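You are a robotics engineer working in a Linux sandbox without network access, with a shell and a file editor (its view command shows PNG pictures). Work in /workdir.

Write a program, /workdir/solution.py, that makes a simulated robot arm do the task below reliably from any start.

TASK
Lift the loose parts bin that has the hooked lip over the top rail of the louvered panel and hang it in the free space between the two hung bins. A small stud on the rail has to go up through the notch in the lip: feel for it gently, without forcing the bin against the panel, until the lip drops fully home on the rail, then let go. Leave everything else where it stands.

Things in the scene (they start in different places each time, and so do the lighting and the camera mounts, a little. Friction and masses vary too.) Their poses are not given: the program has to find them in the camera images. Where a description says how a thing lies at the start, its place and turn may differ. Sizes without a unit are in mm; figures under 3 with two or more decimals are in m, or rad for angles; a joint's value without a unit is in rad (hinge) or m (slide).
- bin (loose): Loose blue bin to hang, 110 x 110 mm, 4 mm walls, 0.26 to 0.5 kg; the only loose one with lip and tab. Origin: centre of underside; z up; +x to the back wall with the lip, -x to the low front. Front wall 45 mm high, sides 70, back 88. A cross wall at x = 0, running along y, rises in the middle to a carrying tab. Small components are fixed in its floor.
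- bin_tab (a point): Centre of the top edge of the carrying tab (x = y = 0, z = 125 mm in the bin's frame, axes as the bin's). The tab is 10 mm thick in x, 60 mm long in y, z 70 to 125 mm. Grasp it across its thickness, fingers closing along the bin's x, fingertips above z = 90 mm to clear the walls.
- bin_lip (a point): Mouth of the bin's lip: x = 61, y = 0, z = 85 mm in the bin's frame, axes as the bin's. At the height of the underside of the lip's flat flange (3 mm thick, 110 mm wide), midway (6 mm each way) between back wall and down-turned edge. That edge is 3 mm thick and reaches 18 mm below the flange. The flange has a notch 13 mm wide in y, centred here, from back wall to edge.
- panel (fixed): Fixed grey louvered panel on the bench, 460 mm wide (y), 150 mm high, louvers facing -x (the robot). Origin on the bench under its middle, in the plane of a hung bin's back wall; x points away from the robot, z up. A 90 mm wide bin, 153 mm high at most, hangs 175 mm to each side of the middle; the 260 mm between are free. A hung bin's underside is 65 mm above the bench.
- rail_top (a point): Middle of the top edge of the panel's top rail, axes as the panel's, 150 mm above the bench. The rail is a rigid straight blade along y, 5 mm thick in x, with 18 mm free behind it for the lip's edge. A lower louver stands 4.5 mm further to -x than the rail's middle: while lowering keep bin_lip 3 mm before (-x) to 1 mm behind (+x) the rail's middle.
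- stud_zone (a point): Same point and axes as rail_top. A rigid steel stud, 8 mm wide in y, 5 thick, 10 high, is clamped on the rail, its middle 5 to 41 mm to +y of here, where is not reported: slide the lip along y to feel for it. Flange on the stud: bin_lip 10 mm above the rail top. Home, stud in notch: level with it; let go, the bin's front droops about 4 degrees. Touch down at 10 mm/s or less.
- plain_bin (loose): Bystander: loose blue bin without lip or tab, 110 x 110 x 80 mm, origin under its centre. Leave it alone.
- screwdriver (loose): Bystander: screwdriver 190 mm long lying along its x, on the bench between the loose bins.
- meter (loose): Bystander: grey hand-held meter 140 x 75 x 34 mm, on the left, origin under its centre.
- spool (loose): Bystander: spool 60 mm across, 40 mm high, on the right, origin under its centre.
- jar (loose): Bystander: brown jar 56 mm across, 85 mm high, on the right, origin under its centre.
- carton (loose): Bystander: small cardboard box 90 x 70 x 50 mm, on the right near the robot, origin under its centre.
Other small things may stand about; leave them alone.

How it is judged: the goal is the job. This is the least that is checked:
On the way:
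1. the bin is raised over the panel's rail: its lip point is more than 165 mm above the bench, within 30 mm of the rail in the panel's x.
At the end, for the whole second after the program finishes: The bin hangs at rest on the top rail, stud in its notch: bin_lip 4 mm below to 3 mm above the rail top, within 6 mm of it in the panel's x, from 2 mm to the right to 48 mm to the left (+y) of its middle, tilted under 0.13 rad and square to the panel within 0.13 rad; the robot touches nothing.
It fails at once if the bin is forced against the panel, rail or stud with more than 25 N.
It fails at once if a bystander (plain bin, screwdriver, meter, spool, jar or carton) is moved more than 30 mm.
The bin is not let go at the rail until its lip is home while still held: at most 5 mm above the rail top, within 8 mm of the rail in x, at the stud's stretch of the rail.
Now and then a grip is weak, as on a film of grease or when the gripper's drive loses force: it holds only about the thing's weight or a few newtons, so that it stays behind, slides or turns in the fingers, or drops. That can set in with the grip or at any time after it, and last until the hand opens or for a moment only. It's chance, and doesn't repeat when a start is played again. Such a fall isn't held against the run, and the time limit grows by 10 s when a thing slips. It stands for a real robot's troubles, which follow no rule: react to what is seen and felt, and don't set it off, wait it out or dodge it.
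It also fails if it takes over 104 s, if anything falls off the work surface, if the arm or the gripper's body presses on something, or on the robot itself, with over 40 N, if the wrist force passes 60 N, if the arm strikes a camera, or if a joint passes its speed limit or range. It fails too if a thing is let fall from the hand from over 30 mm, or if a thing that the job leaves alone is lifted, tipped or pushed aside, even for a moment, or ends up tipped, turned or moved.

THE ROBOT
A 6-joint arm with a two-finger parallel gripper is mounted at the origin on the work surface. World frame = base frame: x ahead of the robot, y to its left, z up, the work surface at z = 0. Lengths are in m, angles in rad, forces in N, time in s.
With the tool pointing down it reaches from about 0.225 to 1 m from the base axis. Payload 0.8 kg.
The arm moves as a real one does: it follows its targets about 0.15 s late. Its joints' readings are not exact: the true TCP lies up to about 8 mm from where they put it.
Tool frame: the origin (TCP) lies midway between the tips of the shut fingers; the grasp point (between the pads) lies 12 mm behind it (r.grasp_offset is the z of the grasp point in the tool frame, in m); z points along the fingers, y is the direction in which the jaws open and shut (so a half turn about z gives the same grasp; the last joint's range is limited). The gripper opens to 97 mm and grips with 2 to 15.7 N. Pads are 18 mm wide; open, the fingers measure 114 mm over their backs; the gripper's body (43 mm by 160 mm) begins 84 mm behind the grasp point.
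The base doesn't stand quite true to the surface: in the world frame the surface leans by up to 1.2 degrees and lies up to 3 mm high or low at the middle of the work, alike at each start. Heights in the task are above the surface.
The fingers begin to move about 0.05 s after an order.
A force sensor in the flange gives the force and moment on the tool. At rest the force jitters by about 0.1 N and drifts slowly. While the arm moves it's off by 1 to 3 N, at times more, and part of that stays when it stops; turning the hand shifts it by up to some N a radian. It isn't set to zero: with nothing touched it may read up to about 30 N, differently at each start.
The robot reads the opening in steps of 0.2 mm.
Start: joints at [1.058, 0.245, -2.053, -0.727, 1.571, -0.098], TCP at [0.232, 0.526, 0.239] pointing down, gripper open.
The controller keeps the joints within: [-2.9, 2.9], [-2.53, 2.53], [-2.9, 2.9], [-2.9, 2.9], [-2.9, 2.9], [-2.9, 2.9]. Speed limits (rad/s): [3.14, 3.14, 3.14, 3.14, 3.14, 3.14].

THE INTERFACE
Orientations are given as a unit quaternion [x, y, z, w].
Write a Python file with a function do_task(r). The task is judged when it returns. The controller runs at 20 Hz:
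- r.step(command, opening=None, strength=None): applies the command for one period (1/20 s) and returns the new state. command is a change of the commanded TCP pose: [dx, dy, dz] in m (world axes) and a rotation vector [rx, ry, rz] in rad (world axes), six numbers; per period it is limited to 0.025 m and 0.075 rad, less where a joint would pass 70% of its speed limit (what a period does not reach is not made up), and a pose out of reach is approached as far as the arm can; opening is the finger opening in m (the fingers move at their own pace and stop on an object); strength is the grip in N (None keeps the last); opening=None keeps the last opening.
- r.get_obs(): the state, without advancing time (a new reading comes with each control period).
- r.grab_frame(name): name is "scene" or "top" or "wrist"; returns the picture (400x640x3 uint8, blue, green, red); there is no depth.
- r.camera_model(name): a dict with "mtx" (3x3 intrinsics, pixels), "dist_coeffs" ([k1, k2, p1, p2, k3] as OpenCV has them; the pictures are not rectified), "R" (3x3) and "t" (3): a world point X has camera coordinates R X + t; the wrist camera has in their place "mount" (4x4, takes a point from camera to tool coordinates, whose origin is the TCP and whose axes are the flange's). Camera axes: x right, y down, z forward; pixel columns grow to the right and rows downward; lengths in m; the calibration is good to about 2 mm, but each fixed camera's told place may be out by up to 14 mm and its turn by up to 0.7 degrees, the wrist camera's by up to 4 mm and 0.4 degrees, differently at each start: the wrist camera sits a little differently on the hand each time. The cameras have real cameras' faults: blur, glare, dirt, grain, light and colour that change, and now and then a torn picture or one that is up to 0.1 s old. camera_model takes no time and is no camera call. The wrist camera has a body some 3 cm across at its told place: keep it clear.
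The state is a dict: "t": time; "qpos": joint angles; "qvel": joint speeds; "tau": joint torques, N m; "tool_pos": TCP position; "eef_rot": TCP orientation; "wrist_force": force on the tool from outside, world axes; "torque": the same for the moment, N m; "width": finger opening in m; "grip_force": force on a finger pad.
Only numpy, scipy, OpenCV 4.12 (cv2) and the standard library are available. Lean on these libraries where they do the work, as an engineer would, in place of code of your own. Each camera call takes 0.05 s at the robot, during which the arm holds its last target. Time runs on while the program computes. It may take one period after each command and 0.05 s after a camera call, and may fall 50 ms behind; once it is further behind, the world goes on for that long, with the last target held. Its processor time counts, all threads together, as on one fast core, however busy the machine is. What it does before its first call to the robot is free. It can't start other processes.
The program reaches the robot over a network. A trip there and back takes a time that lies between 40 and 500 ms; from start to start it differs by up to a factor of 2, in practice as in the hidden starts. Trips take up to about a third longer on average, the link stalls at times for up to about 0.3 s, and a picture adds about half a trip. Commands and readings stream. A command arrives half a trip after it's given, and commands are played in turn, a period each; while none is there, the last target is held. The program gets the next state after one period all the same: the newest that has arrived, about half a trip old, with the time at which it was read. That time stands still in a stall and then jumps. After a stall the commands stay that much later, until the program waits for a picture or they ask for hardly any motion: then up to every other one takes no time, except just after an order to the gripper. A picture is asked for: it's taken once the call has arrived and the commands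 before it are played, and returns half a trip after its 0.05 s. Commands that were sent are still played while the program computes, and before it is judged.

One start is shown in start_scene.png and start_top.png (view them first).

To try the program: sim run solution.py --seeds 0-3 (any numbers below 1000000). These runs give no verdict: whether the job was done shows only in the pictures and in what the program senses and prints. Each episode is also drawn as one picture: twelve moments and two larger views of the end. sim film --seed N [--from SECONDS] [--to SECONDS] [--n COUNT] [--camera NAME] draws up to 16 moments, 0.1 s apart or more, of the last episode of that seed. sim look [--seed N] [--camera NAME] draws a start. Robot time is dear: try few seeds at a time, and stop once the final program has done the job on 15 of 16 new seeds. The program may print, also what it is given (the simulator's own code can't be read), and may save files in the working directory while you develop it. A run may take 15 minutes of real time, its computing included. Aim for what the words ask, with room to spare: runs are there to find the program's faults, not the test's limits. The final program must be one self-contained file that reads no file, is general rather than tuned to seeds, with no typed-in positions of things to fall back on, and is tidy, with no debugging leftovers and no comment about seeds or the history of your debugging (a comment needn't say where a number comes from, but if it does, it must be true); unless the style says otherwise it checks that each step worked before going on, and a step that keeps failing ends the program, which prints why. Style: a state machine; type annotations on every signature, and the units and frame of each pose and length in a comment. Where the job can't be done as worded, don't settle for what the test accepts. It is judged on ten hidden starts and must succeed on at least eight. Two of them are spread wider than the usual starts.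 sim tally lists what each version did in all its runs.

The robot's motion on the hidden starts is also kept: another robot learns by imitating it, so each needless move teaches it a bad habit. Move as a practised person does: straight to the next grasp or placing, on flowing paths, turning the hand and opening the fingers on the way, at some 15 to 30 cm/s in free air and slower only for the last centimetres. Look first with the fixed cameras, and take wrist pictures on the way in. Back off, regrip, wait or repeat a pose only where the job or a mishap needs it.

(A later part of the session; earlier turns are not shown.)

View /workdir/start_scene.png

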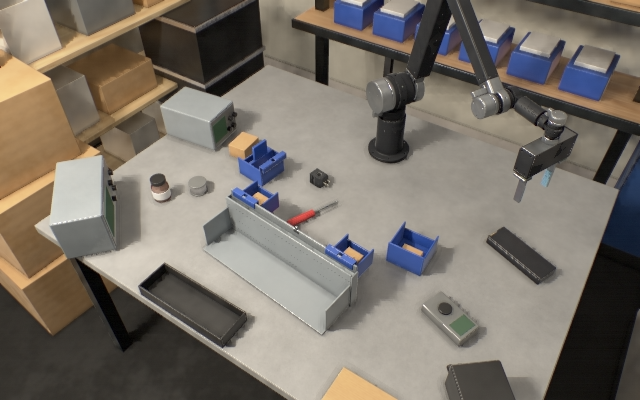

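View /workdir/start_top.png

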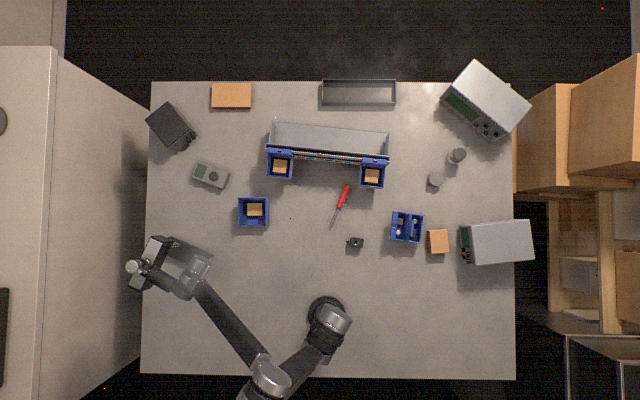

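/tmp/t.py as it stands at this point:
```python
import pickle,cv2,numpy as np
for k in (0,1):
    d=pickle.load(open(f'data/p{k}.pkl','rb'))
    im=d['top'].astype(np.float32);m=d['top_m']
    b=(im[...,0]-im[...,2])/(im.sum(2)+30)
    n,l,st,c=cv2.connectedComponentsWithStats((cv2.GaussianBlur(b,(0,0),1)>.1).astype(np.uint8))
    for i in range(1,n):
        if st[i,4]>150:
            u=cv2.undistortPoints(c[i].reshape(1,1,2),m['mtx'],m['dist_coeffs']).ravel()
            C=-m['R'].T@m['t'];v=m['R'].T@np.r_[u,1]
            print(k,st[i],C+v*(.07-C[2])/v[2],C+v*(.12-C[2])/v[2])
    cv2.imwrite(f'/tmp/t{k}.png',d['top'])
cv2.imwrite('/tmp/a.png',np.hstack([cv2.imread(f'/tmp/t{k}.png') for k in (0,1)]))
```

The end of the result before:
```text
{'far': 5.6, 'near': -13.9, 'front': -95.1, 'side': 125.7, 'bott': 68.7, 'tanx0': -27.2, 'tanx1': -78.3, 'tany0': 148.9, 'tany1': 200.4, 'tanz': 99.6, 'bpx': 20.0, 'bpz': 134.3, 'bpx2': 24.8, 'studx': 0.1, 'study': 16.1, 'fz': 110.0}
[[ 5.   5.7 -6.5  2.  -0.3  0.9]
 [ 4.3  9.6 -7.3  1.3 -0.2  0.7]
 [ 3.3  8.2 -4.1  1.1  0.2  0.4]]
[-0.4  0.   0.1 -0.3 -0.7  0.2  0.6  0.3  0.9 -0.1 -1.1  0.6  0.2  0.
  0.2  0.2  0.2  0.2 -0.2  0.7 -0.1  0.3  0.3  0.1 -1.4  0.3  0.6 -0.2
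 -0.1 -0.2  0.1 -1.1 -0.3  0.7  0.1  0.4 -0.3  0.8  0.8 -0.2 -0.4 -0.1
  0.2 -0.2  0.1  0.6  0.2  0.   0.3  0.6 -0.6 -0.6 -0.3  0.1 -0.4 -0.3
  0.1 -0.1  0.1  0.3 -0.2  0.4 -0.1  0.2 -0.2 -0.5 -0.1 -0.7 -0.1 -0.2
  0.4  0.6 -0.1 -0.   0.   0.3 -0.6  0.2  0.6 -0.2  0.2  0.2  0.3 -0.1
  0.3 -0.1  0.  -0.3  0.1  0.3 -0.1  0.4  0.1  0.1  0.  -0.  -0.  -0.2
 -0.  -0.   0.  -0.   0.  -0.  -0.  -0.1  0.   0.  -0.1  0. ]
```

```bash
cd /workdir; cat > solution.py <<'E'
"""Hang the lipped parts bin on the top rail of the louvered panel.

Units are m, rad, N and s unless a comment says otherwise. A pose is a 4x4 matrix that takes
points from a thing's own frame to the world (= robot base) frame, unless said otherwise.
  bin frame:   origin under the bin's centre, z up, +x to the lip.
  panel frame: origin on the bench under the middle of the top rail, z up, +x away from the robot.
  tool frame:  origin at the TCP, z along the fingers, y the direction in which the jaws move.

The fixed cameras find the bin and the panel roughly. The wrist camera then measures the bin
before the grasp, and later the held lip, the rail and the stud in the same pictures, so that
the errors of the arm and of the camera's mount cancel. The last centimetres are done by feel.
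"""
from __future__ import annotations

import itertools
from enum import Enum, auto
from typing import Any, Callable, Optional, Sequence

import cv2
import numpy as np
from scipy.optimize import least_squares
from scipy.spatial.transform import Rotation

Array = np.ndarray
MM = 1e-3
PERIOD = 0.05  # s, one control period


def boxes(*rows: Sequence[float]) -> Array:
    """Rows of (x0, x1, y0, y1, z0, z1) in mm -> array [box, axis, low/high] in m."""
    return np.array(rows, float).reshape(-1, 3, 2) * MM


# ---------------------------------------------------------------------------------- shapes
# Each shape is a set of boxes in the thing's own frame. A tint is how blue a box looks.
BIN = boxes((-55, 55, -55, 55, 0, 4), (-55, -51, -55, 55, 0, 45), (51, 55, -55, 55, 0, 88),
            (-55, 55, -55, -51, 0, 70), (-55, 55, 51, 55, 0, 70), (-5, 5, -55, 55, 0, 70),
            (-5, 5, -30, 30, 70, 125), (51, 70, -55, -6.5, 85, 88), (51, 70, 6.5, 55, 85, 88),
            (67, 70, -55, 55, 67, 88))
BIN_TINT = np.array([0.4] + [1.0] * 9)
PLAIN_BIN = boxes((-55, 55, -55, 55, 0, 4), (-55, -51, -55, 55, 0, 45), (51, 55, -55, 55, 0, 80),
                  (-55, 55, -55, -51, 0, 65), (-55, 55, 51, 55, 0, 65), (-28, 28, -28, 28, 4, 35))
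PLAIN_TINT = np.array([0.4, 1, 1, 1, 1, 0])
# A hung bin with its contents, the rail and the back plate: panel frame, moved to the bin's y.
HUNG_BIN = boxes((-95, -10, -45, 45, 65, 69), (-95, -91, -45, 45, 65, 105), (-14, -10, -45, 45, 65, 153),
                 (-95, -10, -45, -41, 65, 125), (-95, -10, 41, 45, 65, 125), (-14, 6, -45, 45, 150, 153),
                 (3, 6, -45, 45, 135, 153), (-78, -27, -25, 25, 69, 100),
                 (-2.5, 2.5, -55, 55, 0, 150), (20, 25, -55, 55, 0, 135))
HUNG_TINT = np.array([0.4, 1, 1, 1, 1, 1, 1, 0, 0, 0])
HUNG_Y = 175 * MM                              # panel frame, to each side
LIP = np.array([61, 0, 85]) * MM               # bin frame, mouth of the lip
GRASP = np.array([0, 0, 98]) * MM              # bin frame, where the TCP goes
TAB_THICKNESS = 10 * MM
RAIL_Z, STUD_HEIGHT = 150 * MM, 10 * MM        # panel frame
STUD_RANGE = (5 * MM, 41 * MM)                 # panel frame, y of the stud's middle
# The two sides of the dark slot behind the rail: panel-frame x, z and sign of the brightness step.
SLOT_EDGES = ((2.5 * MM, RAIL_Z, -1), (20.5 * MM, 135 * MM, 1))

# ---------------------------------------------------------------------------------- motion
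FREE_SPEED, NEAR_SPEED, TOUCH_SPEED, SLIDE_SPEED = 0.28, 0.15, 0.008, 0.007  # m/s
TURN_SPEED = 1.15                # rad/s
OPENING = 44 * MM                # between the fingers, around the tab
GRIP = 15.7                      # N
HOVER = 85 * MM                  # TCP above the grasp, for the wrist picture of the bin
SURVEY_X = -55 * MM              # panel frame, lip while the rail is being looked at
CROSS_HEIGHT = 42 * MM           # lip above the rail top while its edge passes over the stud
SLOW_HEIGHT = 30 * MM            # lip above the rail top where lowering by feel begins
LOWER_X = -1 * MM                # panel frame, lip while it is lowered
HOME_HEIGHT = 3.5 * MM           # lip above the rail top, at most, when it is home
TOUCH_FORCE = 1.6                # N, upward force that counts as a touch
SIDE_FORCE = 6.0                 # N, most that is allowed sideways
MAX_TRIES = 5                    # entries into any one state
TIME_LIMIT = 98.0                # s


class Failure(Exception):
    """The job cannot be finished."""


class BinLost(Exception):
    """The tab is no longer between the fingers."""


# ---------------------------------------------------------------------------------- geometry
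def make_pose(position: Sequence[float], rotvec: Sequence[float] = (0, 0, 0)) -> Array:
    pose = np.eye(4)
    pose[:3, :3] = cv2.Rodrigues(np.array(rotvec, float))[0]
    pose[:3, 3] = position
    return pose


def apply(pose: Array, points: Any) -> Array:
    return np.asarray(points) @ pose[:3, :3].T + pose[:3, 3]


def inverse(pose: Array) -> Array:
    return np.linalg.inv(pose)


def yaw_of(pose: Array) -> float:
    return float(np.arctan2(pose[1, 0], pose[0, 0]))


def wrap(angle: float) -> float:
    return (angle + np.pi) % (2 * np.pi) - np.pi


def shifted(pose: Array, offset: Sequence[float]) -> Array:
    """The pose moved by an offset in world axes."""
    return make_pose(offset) @ pose


def hand_shape(opening: float) -> Array:
    """Boxes in the tool frame around the fingers and the gripper's body, with a margin."""
    inner, outer = opening / MM / 2 - 4, opening / MM / 2 + 14
    return boxes((-14, 14, inner, outer, -50, 5), (-14, 14, -outer, -inner, -50, 5),
                 (-17, 17, inner, outer + 3, -100, -35), (-17, 17, -outer - 3, -inner, -100, -35),
                 (-27, 27, -85, 85, -130, -90))


# ---------------------------------------------------------------------------------- vision
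class View:
    """An undistorted picture together with its camera's pose. Pixels are (column, row)."""

    def __init__(self, image: Array, model: dict, tool: Optional[Array] = None, opening: float = 0.0) -> None:
        self.mtx = np.array(model["mtx"], float)
        self.tool, self.opening = tool, opening  # wrist camera only: TCP pose, finger opening
        if tool is None:
            to_camera = make_pose(model["t"])
            to_camera[:3, :3] = model["R"]
            self.pose = inverse(to_camera)
        else:
            self.pose = tool @ np.array(model["mount"])
        if np.any(model["dist_coeffs"]):
            image = cv2.undistort(image, self.mtx, np.array(model["dist_coeffs"]))
        blue, green, _ = cv2.split(cv2.GaussianBlur(image.astype(np.float32), (0, 0), 0.8))
        ratio = (blue[::6, ::6] + 1) / (green[::6, ::6] + 1)
        balance = float(np.median(ratio[ratio <= max(1.3, ratio.min())]))
        self.grey = green
        self.blue = blue - balance * green  # about zero on grey things
        self.purity = self.blue / (blue + 0.3 * float(green.mean()) + 1)  # hardly depends on shading

    def project(self, points: Array) -> Array:
        pixels = apply(inverse(self.pose), points) @ self.mtx.T
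        return pixels[..., :2] / pixels[..., 2:]

    def rays(self, pixels: Array) -> Array:
        """World directions through the pixels."""
        to_world = self.pose[:3, :3] @ np.linalg.inv(self.mtx)
        return pixels @ to_world[:, :2].T + to_world[:, 2]

    def on_level(self, pixels: Array, z: float, frame: Array = np.eye(4)) -> Array:
        """Points seen at the pixels that lie at height z in a frame; given in that frame."""
        origin, rays = apply(inverse(frame), self.pose[:3, 3]), self.rays(pixels) @ frame[:3, :3]
        return origin + rays * (z - origin[2]) / rays[..., 2:]

    def cast(self, pixels: Array, shape: Array, pose: Array) -> tuple[Array, Array]:
        """For each pixel, the box it sees (-1: none) and whether it sees that box's top."""
        rays = (self.rays(pixels.reshape(-1, 2)) @ pose[:3, :3]).T.astype(np.float32)
        faces = (shape - apply(inverse(pose), self.pose[:3, 3])[:, None]).astype(np.float32)
        slope = 1 / np.where(rays == 0, np.float32(1e-9), rays)
        low, high = faces[:, :, :1] * slope, faces[:, :, 1:] * slope
        enter, leave = np.minimum(low, high), np.maximum(low, high).min(axis=1)
        depth = enter.max(axis=1)
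        depth[(depth > leave) | (leave < 0)] = np.inf
        box, ray = depth.argmin(axis=0), np.arange(rays.shape[1])
        hit = np.where(np.isfinite(depth[box, ray]), box, -1)
        top = enter[box, 2, ray] == depth[box, ray]
        return hit.reshape(pixels.shape[:-1]), top.reshape(pixels.shape[:-1])

    def covers(self, pixels: Array, shape: Array, pose: Array) -> Array:
        return self.cast(pixels, shape, pose)[0] >= 0

    def is_clear(self, pixels: Array) -> Array:
        """Which pixels are inside the picture and not behind the hand."""
        clear = np.all((pixels > 3) & (pixels < np.array(self.grey.shape[::-1]) - 4), axis=-1)
        if self.tool is not None:
            clear &= ~self.covers(pixels, hand_shape(self.opening), self.tool)
        return clear


def sample(image: Array, pixels: Array) -> Array:
    """Interpolated values of an image at an array [..., n, 2] of pixels."""
    grid = pixels.reshape(-1, pixels.shape[-2], 2).astype(np.float32)
    values = cv2.remap(image, grid, None, cv2.INTER_LINEAR, borderMode=cv2.BORDER_REPLICATE)
    return values.reshape(pixels.shape[:-1])


def peak(curves: Array) -> tuple[Array, Array]:
    """Fractional index and height of each row's maximum; the height is 0 if it lies at an end."""
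    best = curves.argmax(axis=1)
    index, rows = np.clip(best, 1, curves.shape[1] - 2), np.arange(len(curves))
    left, middle, right = (curves[rows, index + k] for k in (-1, 0, 1))
    offset = np.clip(0.5 * (left - right) / np.minimum(left - 2 * middle + right, -1e-9), -1, 1)
    return index + offset, np.where(best == index, middle, 0.0)


def match_shape(view: View, shape: Array, tint: Array, poses: Sequence[Array],
                reach: float) -> list[tuple[float, Array]]:
    """Correlate drawings of a blue shape with the picture, for poses that differ only in yaw.

    Each drawing may shift by `reach` (m). Returns the correlation and the shifted pose of each.
    """
    low, high = shape[tint > 0, :, 0].min(axis=0), shape[tint > 0, :, 1].max(axis=0)
    centre = apply(poses[0], (low + high) / 2)
    cell = 3.6 * MM * view.mtx[0, 0] / np.linalg.norm(centre - view.pose[:3, 3])  # pixels per cell
    half, slack = 28, round(reach / (3.6 * MM))  # cells
    steps = np.arange(-half - slack, half + slack + 1) * cell
    middle = view.project(centre)
    grid = middle + np.stack(np.meshgrid(steps, steps), axis=-1)
    seen = sample(cv2.GaussianBlur(np.maximum(view.blue, 0), (0, 0), 0.4 * cell), grid)
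    results = []
    for pose in poses:
        box, top = view.cast(grid[slack:-slack, slack:-slack], shape, pose)
        drawing = np.where(box >= 0, tint[box] * np.where(top, 1.0, 0.65), 0).astype(np.float32)
        scores = cv2.matchTemplate(seen, cv2.GaussianBlur(drawing, (0, 0), 0.7), cv2.TM_CCOEFF_NORMED)
        _, score, _, (column, row) = cv2.minMaxLoc(scores)
        spot = np.array([peak(scores[row][None])[0][0], peak(scores[:, column][None])[0][0]])
        results.append((score, shifted(pose, view.on_level(middle + (spot - slack) * cell, centre[2]) - centre)))
    return results


def blue_spots(view: View, count: int) -> list[Array]:
    """Pixels at the middles of the most solidly blue, bin-sized patches within the arm's reach."""
    size = round(0.12 * view.mtx[0, 0] / (view.pose[2, 3] - 0.07))  # pixels across a bin
    level = cv2.blur(np.clip(cv2.blur(view.purity, (3, 3)), 0, 0.25), (size, size))
    level = cv2.blur(level, (size // 3, size // 3))
    spots = []
    while len(spots) < count:
        _, value, _, pixel = cv2.minMaxLoc(level)
        if value < 0.025:
            break
        cv2.circle(level, pixel, round(0.85 * size), 0, -1)
        x, y, _ = view.on_level(np.array(pixel, float), 0.07)
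        if x > 0 and 0.2 < np.hypot(x, y) < 1.0:
            spots.append(np.array(pixel, float))
    return spots


def panel_between(left: Array, right: Array) -> Array:
    """Level pose midway between two world points, with its y towards the left one."""
    along = left - right
    return make_pose([*(left + right)[:2] / 2, 0], (0, 0, np.arctan2(-along[0], along[1])))


def find_panel(top: View, scene: View) -> Optional[Array]:
    """Rough pose of the panel, from the pair of blue patches that looks most like its hung bins."""
    spots = sorted((top.on_level(pixel, 0.115) for pixel in blue_spots(top, 7)), key=lambda p: -p[1])
    best_score, best = 0.45, None
    for left, right in itertools.combinations(spots, 2):
        rough = panel_between(left, right)
        if abs(np.linalg.norm(left - right) - 2 * HUNG_Y) > 0.05 or abs(yaw_of(rough)) > 0.8:
            continue
        scores, ends = [], []
        for y in (HUNG_Y, -HUNG_Y):
            score, pose = match_shape(top, HUNG_BIN, HUNG_TINT, [rough @ make_pose((0.04, y, 0))], 0.03)[0]
            scores += [score, match_shape(scene, HUNG_BIN, HUNG_TINT, [pose], 0.04)[0][0]]
            ends.append(pose[:3, 3])
        score = np.mean(scores) - 5 * abs(np.linalg.norm(ends[0] - ends[1]) - 2 * HUNG_Y)
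        if score > best_score:
            best_score, best = score, panel_between(*ends)
    return best


def match_turns(views: Sequence[View], shape: Array, tint: Array, position: Array,
                yaws: Array) -> list[tuple[float, Array]]:
    """Mean correlation and pose (as the first view has it) of a standing shape, best yaw first."""
    poses = [make_pose(position, (0, 0, yaw)) for yaw in yaws]
    matches = [match_shape(view, shape, tint, poses, 0.036) for view in views]
    return sorted(((np.mean([score for score, _ in group]), group[0][1]) for group in zip(*matches)),
                  key=lambda match: -match[0])


def find_bin(views: Sequence[View], panel: Array) -> Optional[Array]:
    """Rough pose of the lipped bin: the loose blue thing that is most like it, not like the plain one."""
    first, circle = views[0], np.radians(np.arange(0, 360, 15))
    best_score, best = 0.4, None
    for pixel in blue_spots(first, 5):
        x, y, _ = first.on_level(pixel, 0.115, panel)
        if np.hypot(x + 0.045, abs(y) - HUNG_Y) < 0.05:
            continue
        position = first.on_level(pixel, 0.06) * (1, 1, 0)
        score, pose = match_turns(views, BIN, BIN_TINT, position, circle)[0]
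        plain = match_turns(views, PLAIN_BIN, PLAIN_TINT, position, yaw_of(pose) + circle[::3])[0][0]
        if score > plain - 0.03 and 2 * score - plain > best_score:
            best_score, best = 2 * score - plain, pose
    if best is None:
        return None
    return match_turns(views, BIN, BIN_TINT, best[:3, 3], yaw_of(best) + np.radians(np.arange(-9, 10, 3)))[0][1]


def edge_points(shape: Array, spacing: float) -> tuple[Array, Array]:
    """Points along all edges of a shape's boxes, and the edges' directions (the shape's frame)."""
    points, directions = [], []
    for box, axis in itertools.product(shape, range(3)):
        count = round((box[axis, 1] - box[axis, 0]) / spacing)
        spans = [np.linspace(*box[k], 2 * count + 1)[1::2] if k == axis else box[k] for k in range(3)]
        points += itertools.product(*spans)
        directions += [np.eye(3)[axis]] * (4 * count)
    return np.array(points), np.array(directions)


BIN_POINTS, BIN_DIRECTIONS = edge_points(BIN, 4 * MM)


def bin_outline(view: View, pose: Array) -> tuple[Array, Array, Array]:
    """The visible outline of the bin: its points (bin frame), their pixels and outward normals."""
    pixels = view.project(apply(pose, BIN_POINTS))
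    along = view.project(apply(pose, BIN_POINTS + MM * BIN_DIRECTIONS)) - pixels
    normals = along[:, ::-1] * (1, -1) / (np.linalg.norm(along, axis=1, keepdims=True) + 1e-9)
    ahead, behind = (view.covers(pixels + side * normals, BIN, pose) for side in (0.3, -0.3))
    normals[ahead] *= -1
    points, pixels, normals = (values[ahead != behind] for values in (BIN_POINTS, pixels, normals))
    keep = view.is_clear(pixels) & ~view.covers(pixels + 4 * normals, BIN, pose)
    return points[keep], pixels[keep], normals[keep]


def fit_bin(view: View, guess: Array, spread: Sequence[float]) -> tuple[float, Array]:
    """Fit the bin's outline to a wrist picture. Returns the share of it that fits, and the pose.

    `spread` is how far off the guess may be, in the bin's axes: x, y, z (m) and three turns (rad).
    """
    pivot = guess @ make_pose(GRASP)
    change, share = np.zeros(6), 0.0

    def pose_for(scaled: Array) -> Array:
        return pivot @ make_pose(*np.split(scaled * spread, 2)) @ make_pose(-GRASP)

    for reach, image in ((24, view.purity), (12, view.purity), (6, view.purity), (3, view.blue)):  # pixels
        points, pixels, normals = bin_outline(view, pose_for(change))
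        if len(points) < 25:
            return 0.0, guess
        offsets = np.arange(-reach - 1, reach + 2)
        profiles = sample(image, pixels[:, None] + offsets[:, None] * normals[:, None])
        index, step = peak(profiles[:, :-2] - profiles[:, 2:])
        found = step > max(0.25 * np.percentile(step, 75), 1e-3)
        if found.sum() < 15:
            return 0.0, guess
        targets = pixels + (index - reach)[:, None] * normals

        def misses(scaled: Array) -> Array:
            error = view.project(apply(pose_for(scaled), points[found])) - targets[found]
            return np.sum(error * normals[found], axis=1)

        change = least_squares(lambda scaled: np.r_[misses(scaled), 0.7 * scaled], change,
                               loss="cauchy", f_scale=max(reach / 6, 0.7), max_nfev=8).x
        share = np.sum(np.abs(misses(change)) < 1.5) / len(points)
    return share, pose_for(change)


def best_fit(view: View, guesses: Sequence[Array], spread: Sequence[float]) -> Optional[Array]:
    """The bin's pose from the first guess that fits well, else from the best one that fits at all."""
    best_share, best = 0.55, None
    for guess in guesses:
        share, pose = fit_bin(view, guess, spread)
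        if share > best_share:
            best_share, best = share, pose
        if share > 0.8:
            break
    return best


def lines_along_rail(view: View, panel: Array, xs: Array, z: float, ys: Array) -> Array:
    """Pixels [y, x] of a level grid of points given in the panel frame."""
    grid = np.stack(np.broadcast_arrays(xs[None], ys[:, None], z), axis=-1)
    return view.project(apply(panel, grid))


def find_slot(view: View, panel: Array, held: Array) -> Optional[Array]:
    """The panel's pose, shifted and turned so that the dark slot lies between rail and back plate."""
    xs, ys = np.arange(-30, 30.1, 0.75) * MM, np.arange(-40, 90, 5) * MM  # panel frame
    best_score, best = 0.15, None
    for turn in np.radians(np.arange(-4, 4.1, 1)):
        pose = panel @ make_pose((0, 0, 0), (0, 0, turn))

        def brightness(x: float, z: float) -> Array:
            return sample(view.grey, lines_along_rail(view, pose, xs + x, z, ys)).mean(axis=0)

        rims = np.minimum(brightness(0, RAIL_Z), brightness(22.5 * MM, SLOT_EDGES[1][1]))
        slot = np.maximum(brightness(4.5 * MM, RAIL_Z), brightness(18 * MM, SLOT_EDGES[1][1]))
        slot = np.maximum(slot, brightness(7 * MM, RAIL_Z))
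        scores = (rims - slot) / (rims + slot + 0.3 * view.grey.mean())
        scores[view.covers(lines_along_rail(view, pose, xs, RAIL_Z, np.array([0.04]))[0], BIN, held)] = 0
        if scores.max() > best_score:
            best_score, best = scores.max(), pose @ make_pose((xs[scores.argmax()], 0, 0))
    return best


def fit_rail(sights: Sequence[tuple[View, Array]], guess: Array) -> Optional[Array]:
    """Fit the panel's pose to the slot's edges in wrist pictures, each with the held bin's pose."""
    spread = np.array([0.02, 0.008, 0.015, 0.05])  # of the guess: x, z (m), roll, yaw (rad)
    pivot = make_pose((0, 0, RAIL_Z))
    ys, step = np.arange(-110, 125, 2.5) * MM, 0.4 * MM
    change = np.zeros(4)

    def pose_for(scaled: Array) -> Array:
        x, z, roll, yaw = scaled * spread
        return guess @ pivot @ make_pose((x, 0, z), (roll, 0, yaw)) @ inverse(pivot)

    for reach in (11, 6):  # steps to each side
        edges, offsets = [], np.arange(-reach - 1, reach + 2) * step
        for (view, held), (x, z, sign) in itertools.product(sights, SLOT_EDGES):
            grid = lines_along_rail(view, pose_for(change), x + offsets, z, ys)
            ends = grid[:, [0, -1]]
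            grid = grid[np.all(view.is_clear(ends) & ~view.covers(ends, BIN, held), axis=1)]
            if len(grid) == 0:
                continue
            profiles = sample(view.grey, grid)
            index, rise = peak(sign * (profiles[:, 2:] - profiles[:, :-2]))
            pixels = grid[:, 0] + ((index + 1) / (len(offsets) - 1))[:, None] * (grid[:, -1] - grid[:, 0])
            edges.append((view, pixels[rise > max(0.4 * np.median(rise), 0.5)], x, z))

        def misses(scaled: Array) -> Array:
            pose = pose_for(scaled)
            return np.concatenate([view.on_level(pixels, z, pose)[:, 0] - x for view, pixels, x, z in edges]) / MM

        if sum(len(edge[1]) for edge in edges) < 30:
            return None
        change = least_squares(lambda scaled: np.r_[misses(scaled), 0.4 * scaled], change,
                               loss="soft_l1", f_scale=0.4, max_nfev=10).x
    return pose_for(change) if np.median(np.abs(misses(change))) < 0.6 else None


def find_stud(view: View, panel: Array) -> Optional[float]:
    """Panel-frame y of the stud, whose top shows against the dark slot; None if it is not clear."""
    step = 0.5 * MM
    ys = np.arange(STUD_RANGE[0] - 0.03, STUD_RANGE[1] + 0.03, step)
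    grid = lines_along_rail(view, panel, np.array([0.0, 0.5, 1.0, 1.5]) * MM, RAIL_Z + STUD_HEIGHT, ys)
    line = sample(view.grey, grid).mean(axis=1)
    kernel = np.r_[np.full(8, -1.0), np.ones(17) * 16 / 17, np.full(8, -1.0)] / 16  # 8 mm against its flanks
    response = np.convolve(line, kernel, "valid")
    (index,), (height,) = peak(response[None])
    elsewhere = response[np.abs(np.arange(len(response)) - index) > 16]
    return float(ys[16] + index * step) if height > max(2.5 * elsewhere.max(), 2.0) else None


# ---------------------------------------------------------------------------------- arm
def pose_to_vector(tool: Array) -> Array:
    """TCP pose -> world x, y, z, and yaw, pitch, roll away from pointing down.

    The yaw is unwrapped about the arm's bearing, so straight lines keep the last joint in range.
    """
    yaw, pitch, roll = Rotation.from_matrix(tool[:3, :3] * (1, -1, -1)).as_euler("ZYX")
    bearing = np.arctan2(tool[1, 3], tool[0, 3]) - 0.11
    return np.r_[tool[:3, 3], bearing + wrap(yaw - bearing), pitch, roll]


def wrist_has_room(tool: Array) -> bool:
    """Whether the last joint stays clear of its limits at a TCP pose."""
    return abs(pose_to_vector(tool)[3] - np.arctan2(tool[1, 3], tool[0, 3]) + 0.11) < 2.7


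class Arm:
    """Smooth moves and pictures, on top of the robot's stepwise interface."""

    def __init__(self, robot: Any) -> None:
        self.robot = robot
        self.state = robot.get_obs()
        self.target = pose_to_vector(self.tool)  # commanded TCP pose, world frame
        self.holding = False

    @property
    def tool(self) -> Array:
        """Measured TCP pose."""
        return make_pose(self.state["tool_pos"], Rotation.from_quat(self.state["eef_rot"]).as_rotvec())

    def step(self, target: Optional[Array] = None, opening: Optional[float] = None) -> None:
        """One period towards a target (a pose vector, see pose_to_vector); watches the grip."""
        target = self.target if target is None else target
        turn = Rotation.from_euler("ZYX", target[3:]) * Rotation.from_euler("ZYX", self.target[3:]).inv()
        self.state = self.robot.step(np.r_[target[:3] - self.target[:3], turn.as_rotvec()], opening, GRIP)
        self.target = target
        if self.holding and self.state["width"] < TAB_THICKNESS / 2:
            self.holding = False
            raise BinLost

    def creep(self, velocity: Array) -> None:
        """One period at a velocity (m/s, world axes)."""
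        self.step(self.target + np.r_[velocity * PERIOD, 0, 0, 0])

    def move(self, path: Sequence[tuple[Array, float]], opening: Optional[float] = None,
             blend: float = 0.5) -> None:
        """Flow through (TCP pose, speed in m/s) waypoints; corners are rounded over `blend` s."""
        knots, times = [self.target], [0.0]
        for pose, speed in path:
            knots.append(pose_to_vector(pose))
            change = knots[-1] - knots[-2]
            times.append(times[-1] + max(np.linalg.norm(change[:3]) / speed,
                                         np.linalg.norm(change[3:]) / TURN_SPEED, 1e-3))
        window = np.hanning(round(blend / PERIOD) + 2)[1:-1]
        clock = np.arange(2 - len(window), np.ceil(times[-1] / PERIOD) + len(window)) * PERIOD
        tracks = [np.convolve(np.interp(clock, times, values), window / window.sum(), "valid")
                  for values in np.transpose(knots)]
        for target in np.transpose(tracks):
            self.step(target, opening)
            opening = None

    def wait_for(self, condition: Callable[[], bool], timeout: float) -> bool:
        for _ in range(round(timeout / PERIOD)):
            self.step()
            if condition():
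                return True
        return False

    def settle(self, joint_speed: float = 0.04) -> None:
        """Let the arm catch up with its target, until no joint is faster than this (rad/s)."""
        self.wait_for(lambda: np.abs(self.state["qvel"]).max() < joint_speed
                      and np.linalg.norm(self.state["tool_pos"] - self.target[:3]) < 5 * MM, 1.5)

    def look(self, camera: str) -> View:
        """Take a picture. For the wrist camera the arm has to be settled."""
        image, model = self.robot.grab_frame(camera), self.robot.camera_model(camera)
        self.state = self.robot.get_obs()
        if camera != "wrist":
            return View(image, model)
        self.target = pose_to_vector(self.tool)
        return View(image, model, self.tool, self.state["width"])


# ---------------------------------------------------------------------------------- the job
class State(Enum):
    LOCATE = auto()    # find the bin and the panel with the fixed cameras
    APPROACH = auto()  # go over the bin and measure it with the wrist camera
    GRASP = auto()     # take the tab
    CARRY = auto()     # bring the bin before the panel and find the rail and the stud
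    ALIGN = auto()     # bring the lip over the rail and measure again
    LOWER = auto()     # lower the lip until it touches
    CHECK = auto()     # see what it rests on
    FEEL = auto()      # slide the flange over the stud until the notch takes it
    RELEASE = auto()   # let go, withdraw and see that the bin hangs
    RECOVER = auto()   # find the bin again after it has left the fingers
    DONE = auto()


class Job:
    """The state machine: each state's method does its step, checks it and names the next state."""

    def __init__(self, robot: Any) -> None:
        self.arm = Arm(robot)
        self.panel: Optional[Array] = None    # pose of the panel
        self.rail_measured = False            # whether the wrist camera has confirmed that pose
        self.bin = np.eye(4)                  # pose of the bin when last seen
        self.in_hand = np.eye(4)              # pose of the held bin in the tool frame
        self.sight: Optional[tuple[View, Array]] = None  # picture of the rail, and the bin's pose in it
        self.stud_y: Optional[float] = None   # panel frame, if the stud has been seen
        self.aim_y = float(np.mean(STUD_RANGE))  # panel frame, where the lip is lowered
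        self.free_force = np.zeros(3)         # N, world axes, wrist force with the bin hanging free
        self.disturbed = False                # whether the bin may have come to rest askew

    def run(self) -> None:
        state, entries = State.LOCATE, dict.fromkeys(State, 0)
        while state is not State.DONE:
            entries[state] += 1
            if entries[state] > MAX_TRIES:
                raise Failure(f"{state.name} was tried {MAX_TRIES} times and the bin does not hang")
            if self.arm.state["t"] > TIME_LIMIT:
                raise Failure(f"out of time before {state.name}")
            self.report(state.name)
            try:
                state = getattr(self, state.name.lower())()
            except BinLost:
                self.report("the bin has slipped out of the fingers")
                state = State.RECOVER
        self.report("the bin hangs on the rail")

    def report(self, text: str) -> None:
        print(f"{self.arm.state['t']:5.1f} s  {text}")

    # ------------------------------------------------------------------ helpers
    def lip_of(self, pose: Array) -> Array:
        """Lip of a bin with this pose: panel-frame x and y, and height above the rail top."""
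        return apply(inverse(self.panel) @ pose, LIP) - (0, 0, RAIL_Z)

    def lip(self) -> Array:
        """The same for the held bin, now."""
        return self.lip_of(self.arm.tool @ self.in_hand)

    def is_hooked(self, pose: Array) -> bool:
        x, y, height = self.lip_of(pose)
        return abs(x) < 0.015 and abs(y) < 0.1 and height > -0.02

    def tool_for_lip(self, x: float, y: float, height: float) -> Array:
        """TCP pose that holds the bin square to the panel with its lip there (see lip_of)."""
        return self.panel @ make_pose(np.array([x, y, RAIL_Z + height]) - LIP) @ inverse(self.in_hand)

    def grasp_pose(self) -> Array:
        """TCP pose on the tab: of the two ways round, the one that needs less turning in all."""
        def cost(grasp: Array) -> float:
            hang = pose_to_vector(self.panel @ inverse(self.bin) @ grasp)[3]
            yaw = pose_to_vector(grasp)[3]
            return abs(yaw - self.arm.target[3]) + abs(hang - yaw) + 100 * (not wrist_has_room(grasp))

        down = make_pose((0, 0, 0), (np.pi, 0, 0))
        return min((self.bin @ make_pose(GRASP, (0, 0, turn)) @ down for turn in (np.pi / 2, -np.pi / 2)), key=cost)

    def measure_held_bin(self) -> tuple[View, Array]:
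        """Take a wrist picture and update how the bin sits in the fingers. Returns it and the bin's pose."""
        self.arm.settle()
        for _ in range(3):
            view = self.arm.look("wrist")
            pivot = view.tool @ self.in_hand @ make_pose(GRASP)
            guesses = [pivot @ make_pose((0, 0, -slide), (turn, 0, 0)) @ make_pose(-GRASP)
                       for slide in (0, 0.018) for turn in (0, 0.25, -0.25)]
            pose = best_fit(view, guesses, (0.004, 0.008, 0.01, 0.1, 0.015, 0.015))
            if pose is not None:
                self.in_hand = inverse(view.tool) @ pose
                return view, pose
            self.arm.step()
        raise Failure("the held bin cannot be made out in the wrist pictures")

    def aim_at_stud(self) -> None:
        """Aim the notch at the stud if it shows, else at the end of its range to feel from there."""
        self.stud_y = find_stud(self.sight[0], self.panel)
        self.aim_y = STUD_RANGE[0] - 8 * MM if self.stud_y is None else self.stud_y

    def contact_force(self) -> Array:
        """Force on the held bin from what it touches (N, panel axes)."""
        return (self.arm.state["wrist_force"] - self.free_force) @ self.panel[:3, :3]

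    def creep(self, x: float, y: float, z: float) -> None:
        """One period at a velocity in the panel's axes (m/s)."""
        self.arm.creep(self.panel[:3, :3] @ (x, y, z))

    # ------------------------------------------------------------------ states
    def locate(self) -> State:
        views = [self.arm.look("top"), self.arm.look("scene")]
        panel = self.panel if self.rail_measured else find_panel(*views)
        pose = None if panel is None else find_bin(views, panel)
        if pose is None:
            self.report("the panel was not found" if panel is None else "the bin was not found")
            return State.LOCATE
        self.panel, self.bin = panel, pose
        return State.APPROACH

    def approach(self) -> State:
        arm, hover = self.arm, shifted(self.grasp_pose(), (0, 0, HOVER))
        path = [(hover, FREE_SPEED)]
        middle = (arm.target + pose_to_vector(hover)) / 2
        radius = np.hypot(*middle[:2])
        if radius < min(0.33, np.hypot(*hover[:2, 3]) - 0.02):  # swing wide of the base
            via = make_pose([*middle[:2] * 0.35 / radius, middle[2]], (0, 0, middle[3]))
            path.insert(0, (via @ make_pose((0, 0, 0), (np.pi, 0, 0)), FREE_SPEED))
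        arm.move(path, OPENING, blend=0.6)
        arm.settle(0.1)
        view = arm.look("wrist")
        yaws = yaw_of(self.bin) + np.radians([0, 90, 180, 270])
        guesses = [pose for _, pose in match_turns([view], BIN, BIN_TINT, self.bin[:3, 3], yaws)]
        lean = 0.2 if self.disturbed else 0.015  # rad
        pose = best_fit(view, guesses, (0.02, 0.02, 0.008, lean, lean, 0.2))
        if pose is None:
            self.report("the bin is not where it was expected")
            return State.RECOVER
        if not self.rail_measured and not self.disturbed:  # the top camera's error is alike at the panel
            self.panel = shifted(self.panel, pose[:3, 3] - self.bin[:3, 3])
        self.bin = pose
        return State.GRASP

    def grasp(self) -> State:
        arm, grasp = self.arm, self.grasp_pose()
        arm.move([(grasp @ make_pose((0, 0, -0.05)), NEAR_SPEED), (grasp, NEAR_SPEED)], OPENING, blend=0.4)
        arm.step(opening=0.0)
        gripped = arm.wait_for(lambda: arm.state["grip_force"] > GRIP / 2
                               and arm.state["width"] < TAB_THICKNESS + 3 * MM, 1.5)
        if not gripped or arm.state["width"] < TAB_THICKNESS / 2:
            self.report(f"no firm grip on the tab ({arm.state['width'] / MM:.1f} mm, {arm.state['grip_force']:.1f} N)")
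            return State.RECOVER
        arm.holding = True
        self.in_hand = inverse(grasp) @ self.bin
        return State.ALIGN if self.rail_measured and self.is_hooked(self.bin) else State.CARRY

    def carry_path(self) -> list[tuple[Array, float]]:
        """Up, then round the front of the hung bins, or over them where the bin stands too near."""
        start, end = self.arm.tool, self.tool_for_lip(SURVEY_X, self.aim_y, CROSS_HEIGHT)
        a, b = (apply(inverse(self.panel), pose[:3, 3]) for pose in (start, end))  # panel frame

        def clearance(*corners: Array) -> float:
            """Least level distance from the TCP's track to the hung bins and the panel's ends."""
            x, y, _ = np.vstack([np.linspace(p, q, 30) for p, q in itertools.pairwise(corners)]).T
            return np.hypot(np.maximum(-0.095 - x, 0), np.maximum(np.abs(np.abs(y) - 0.18) - 0.05, 0)).min()

        def between(point: Array, share: float) -> Array:
            """TCP pose at a panel-frame point, turned part of the way from the start to the end."""
            yaw = (1 - share) * pose_to_vector(start)[3] + share * pose_to_vector(end)[3]
            return make_pose(apply(self.panel, point), (0, 0, yaw)) @ make_pose((0, 0, 0), (np.pi, 0, 0))

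        room = 0.105  # m, the turning bin's radius and a margin
        lifted = np.r_[a[:2], b[2] + 0.01]
        front = np.array([-0.21, b[1] + np.clip(a[1] - b[1], -0.06, 0.06), b[2] + 0.005])
        if clearance(lifted, b) > room:
            corners = [lifted]
        elif clearance(lifted, front) > room:
            corners = [lifted, front]
        else:
            high = b[2] + 0.08
            corners = [np.r_[a[:2], high + 0.01], np.array([b[0] - 0.01, front[1] / 2 + b[1] / 2, high])]
        lengths = np.cumsum(np.linalg.norm(np.diff([*corners, b], axis=0)[:, :2], axis=1))
        shares = np.r_[0, lengths[:-1] / (lengths[-1] + 1e-6)]
        path = [(between(corner, share), FREE_SPEED) for corner, share in zip(corners, shares)]
        return [(shifted(start, (0, 0, 0.02)), NEAR_SPEED), *path, (end, FREE_SPEED)]

    def carry(self) -> State:
        self.arm.move(self.carry_path(), blend=0.6)
        for back in (0.0, 0.015, 0.03):
            if back:
                self.arm.move([(self.tool_for_lip(SURVEY_X - back, self.aim_y, CROSS_HEIGHT), NEAR_SPEED)])
            self.sight = view, held = self.measure_held_bin()
            rough = find_slot(view, self.panel, held)
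            panel = None if rough is None else fit_rail([self.sight], rough)
            if panel is not None:
                self.panel, self.rail_measured = panel, True
                self.aim_at_stud()
                return State.ALIGN
        raise Failure("the rail cannot be made out in the wrist pictures")

    def align(self) -> State:
        x, y, height = self.lip()
        path = [(self.tool_for_lip(LOWER_X - 1.5 * MM, self.aim_y, CROSS_HEIGHT), NEAR_SPEED)]
        if height < CROSS_HEIGHT - 6 * MM:  # rise first, so that the lip's edge clears the stud
            path.insert(0, (self.tool_for_lip(min(x, LOWER_X), y, CROSS_HEIGHT), NEAR_SPEED / 2))
        self.arm.move(path, blend=0.4)
        panel = fit_rail([self.sight, self.measure_held_bin()], self.panel)
        if panel is None:
            self.report("the rail does not show beside the lip")
            return State.ALIGN
        self.panel = panel
        self.aim_at_stud()
        return State.LOWER

    def lower(self) -> State:
        arm = self.arm
        if self.lip()[2] > SLOW_HEIGHT:
            self.free_force = np.array(arm.state["wrist_force"])
            arm.move([(self.tool_for_lip(LOWER_X, self.aim_y, SLOW_HEIGHT + 2 * MM), 0.06)], blend=0.25)
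        recent = [np.zeros(3)] * 3
        while self.lip()[2] > -6 * MM:
            x, y, _ = self.lip()
            self.creep(*np.clip(0.8 * np.array([LOWER_X - x, self.aim_y - y]), -3 * MM, 3 * MM), -TOUCH_SPEED)
            recent = recent[1:] + [self.contact_force()]
            force = np.median(recent, axis=0)
            if force[2] > TOUCH_FORCE or np.hypot(*force[:2]) > SIDE_FORCE:
                break
        return State.CHECK

    def check(self) -> State:
        _, held = self.measure_held_bin()
        x, y, height = self.lip_of(held)
        self.report(f"lip at x {x / MM:.1f}, y {y / MM:.1f}, {height / MM:.1f} mm above the rail")
        if abs(x) < 6 * MM and height < HOME_HEIGHT:
            return State.RELEASE
        if abs(x) < 6 * MM and height < STUD_HEIGHT + 4 * MM:
            return State.FEEL
        return State.ALIGN

    def feel(self) -> State:
        raise Failure("feel")

    def release(self) -> State:
        arm = self.arm
        self.bin = arm.tool @ self.in_hand
        arm.holding = False
        arm.step(opening=OPENING)
        if not arm.wait_for(lambda: arm.state["width"] > TAB_THICKNESS + 8 * MM, 1.5):
            raise Failure("the fingers do not open")
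        arm.move([(shifted(arm.tool, (0, 0, HOVER)), NEAR_SPEED)], blend=0.4)
        arm.settle()
        pose = best_fit(arm.look("wrist"), [self.bin], (0.01, 0.01, 0.01, 0.05, 0.1, 0.05))
        if pose is not None:
            x, _, height = self.lip_of(pose)
            if abs(x) < 8 * MM and abs(height) < 5 * MM:
                return State.DONE
        self.report("the bin does not hang as it should")
        return State.RECOVER

    def recover(self) -> State:
        raise Failure("recover")


def do_task(r: Any) -> None:
    cv2.setNumThreads(1)
    try:
        Job(r).run()
    except Failure as reason:
        print(f"Stopped: {reason}")
E
cat > /tmp/fx.py <<'E'
import sys; sys.path.insert(0,'/workdir')
import pickle,glob,time
from solution import *
cv2.setNumThreads(1)
np.set_printoptions(precision=3,suppress=True)
def draw(im,v,shape,pose,col,s,off=(0,0)):
    for b in shape:
        c=np.array(list(itertools.product(*b)));p=(v.project(apply(pose,c))-off+.5)*s-.5
        for i in range(8):
            for k in (1,2,4):
                if i&k==0 and (i&1 or k==1): cv2.line(im,tuple(np.int32(p[i]*16)),tuple(np.int32(p[i|k]*16)),col,1,cv2.LINE_AA,4)
if __name__=='__main__':
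  ims=[]
  for f in sorted(glob.glob('data/[fp]*.pkl')):
    d=pickle.load(open(f,'rb'));t=time.process_time()
    V=[View(d[c],d[c+'_m']) for c in ('top','scene')]
    P=find_panel(*V);t1=time.process_time();B=find_bin(V,P)
    print(f,round(t1-t,2),round(time.process_time()-t1,2),P[:2,3],round(np.degrees(yaw_of(P)),1),B[:2,3],round(np.degrees(yaw_of(B))))
    m=match_turns(V,BIN,BIN_TINT,B[:3,3],yaw_of(B)+np.radians([0,90,180,270]));print('   ',np.array([x[0] for x in m]),match_turns(V,PLAIN_BIN,PLAIN_TINT,B[:3,3],yaw_of(B)+np.radians([0,90,180,270]))[0][0])
    row=[]
    for v,c in zip(V,('top','scene')):
        im=cv2.undistort(d[c],v.mtx,d[c+'_m']['dist_coeffs']);o=np.int32(v.project(apply(B,[0,0,.06])))-40
        im=cv2.resize(im[o[1]:o[1]+80,o[0]:o[0]+80],None,fx=4,fy=4,interpolation=cv2.INTER_CUBIC);draw(im,v,BIN[6:],B,(0,255,255),4,o);row.append(im)
    ims.append(np.hstack(row))
  cv2.imwrite('/tmp/a.png',np.vstack([np.hstack(ims[i:i+3]) for i in range(0,18,3)]))
E
OMP_NUM_THREADS=1 python3 /tmp/fx.py
```

View /tmp/a.png

```text
data/f134328.pkl 0.11 1.01 [ 0.621 -0.051] -6.7 [0.338 0.262] 51
    [0.943 0.797 0.776 0.767] 0.7552222609519958
data/f160067.pkl 0.03 0.78 [0.666 0.056] -8.6 [0.442 0.404] 51
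    [0.938 0.798 0.771 0.766] 0.7033571898937225
data/f171537.pkl 0.07 0.77 [0.596 0.09 ] -3.3 [ 0.492 -0.284] 96
    [0.86  0.696 0.689 0.638] 0.6930233538150787
data/f177960.pkl 0.05 0.77 [ 0.658 -0.067] -8.6 [0.362 0.298] -30
    [0.954 0.824 0.804 0.775] 0.740776926279068
data/f185532.pkl 0.05 0.79 [ 0.672 -0.019] -2.4 [ 0.365 -0.346] 144
    [0.95  0.803 0.753 0.748] 0.7526604533195496
data/f197195.pkl 0.05 0.82 [ 0.582 -0.116] -8.6 [0.432 0.189] -135
    [0.943 0.834 0.817 0.754] 0.748465359210968
data/f200219.pkl 0.04 0.87 [ 0.717 -0.026] 4.6 [ 0.397 -0.243] -30
    [0.94  0.804 0.775 0.768] 0.7807210087776184
data/f211234.pkl 0.03 0.81 [0.719 0.057] -4.8 [0.474 0.348] 42
    [0.95  0.808 0.754 0.753] 0.7287394404411316
data/f258238.pkl 0.03 1.02 [ 0.685 -0.037] -2.7 [ 0.381 -0.34 ] 54
    [0.958 0.823 0.815 0.815] 0.7819672524929047
data/f272685.pkl 0.1 0.92 [0.647 0.059] 4.7 [0.386 0.244] 60
    [0.925 0.76  0.732 0.695] 0.7120305895805359
data/f41229.pkl 0.1 1.06 [ 0.671 -0.011] -5.0 [ 0.447 -0.373] 147
    [0.941 0.827 0.777 0.776] 0.7904208302497864
data/f42735.pkl 0.07 0.83 [ 0.64  -0.053] 1.7 [0.351 0.302] -54
    [0.95  0.827 0.812 0.765] 0.8221804797649384
data/f51839.pkl 0.09 0.82 [0.587 0.132] -6.6 [ 0.485 -0.231] -81
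    [0.908 0.766 0.742 0.725] 0.6949482560157776
data/f63879.pkl 0.1 1.04 [ 0.701 -0.007] 7.2 [ 0.54  -0.181] -177
    [0.909 0.82  0.774 0.731] 0.7325507402420044
data/f75510.pkl 0.18 1.04 [ 0.681 -0.031] -4.8 [0.464 0.148] -36
    [0.905 0.762 0.736 0.728] 0.7318583726882935
data/f89297.pkl 0.07 0.99 [0.577 0.02 ] -8.0 [ 0.546 -0.331] 69
    [0.901 0.773 0.748 0.735] 0.7182622849941254
data/p0.pkl 0.05 0.79 [0.673 0.083] 7.9 [ 0.386 -0.324] 39
    [0.945 0.817 0.794 0.782] 0.7721149921417236
data/p1.pkl 0.11 0.8 [ 0.699 -0.036] -9.6 [0.433 0.193] 75
    [0.935 0.785 0.774 0.699] 0.7362488508224487
```

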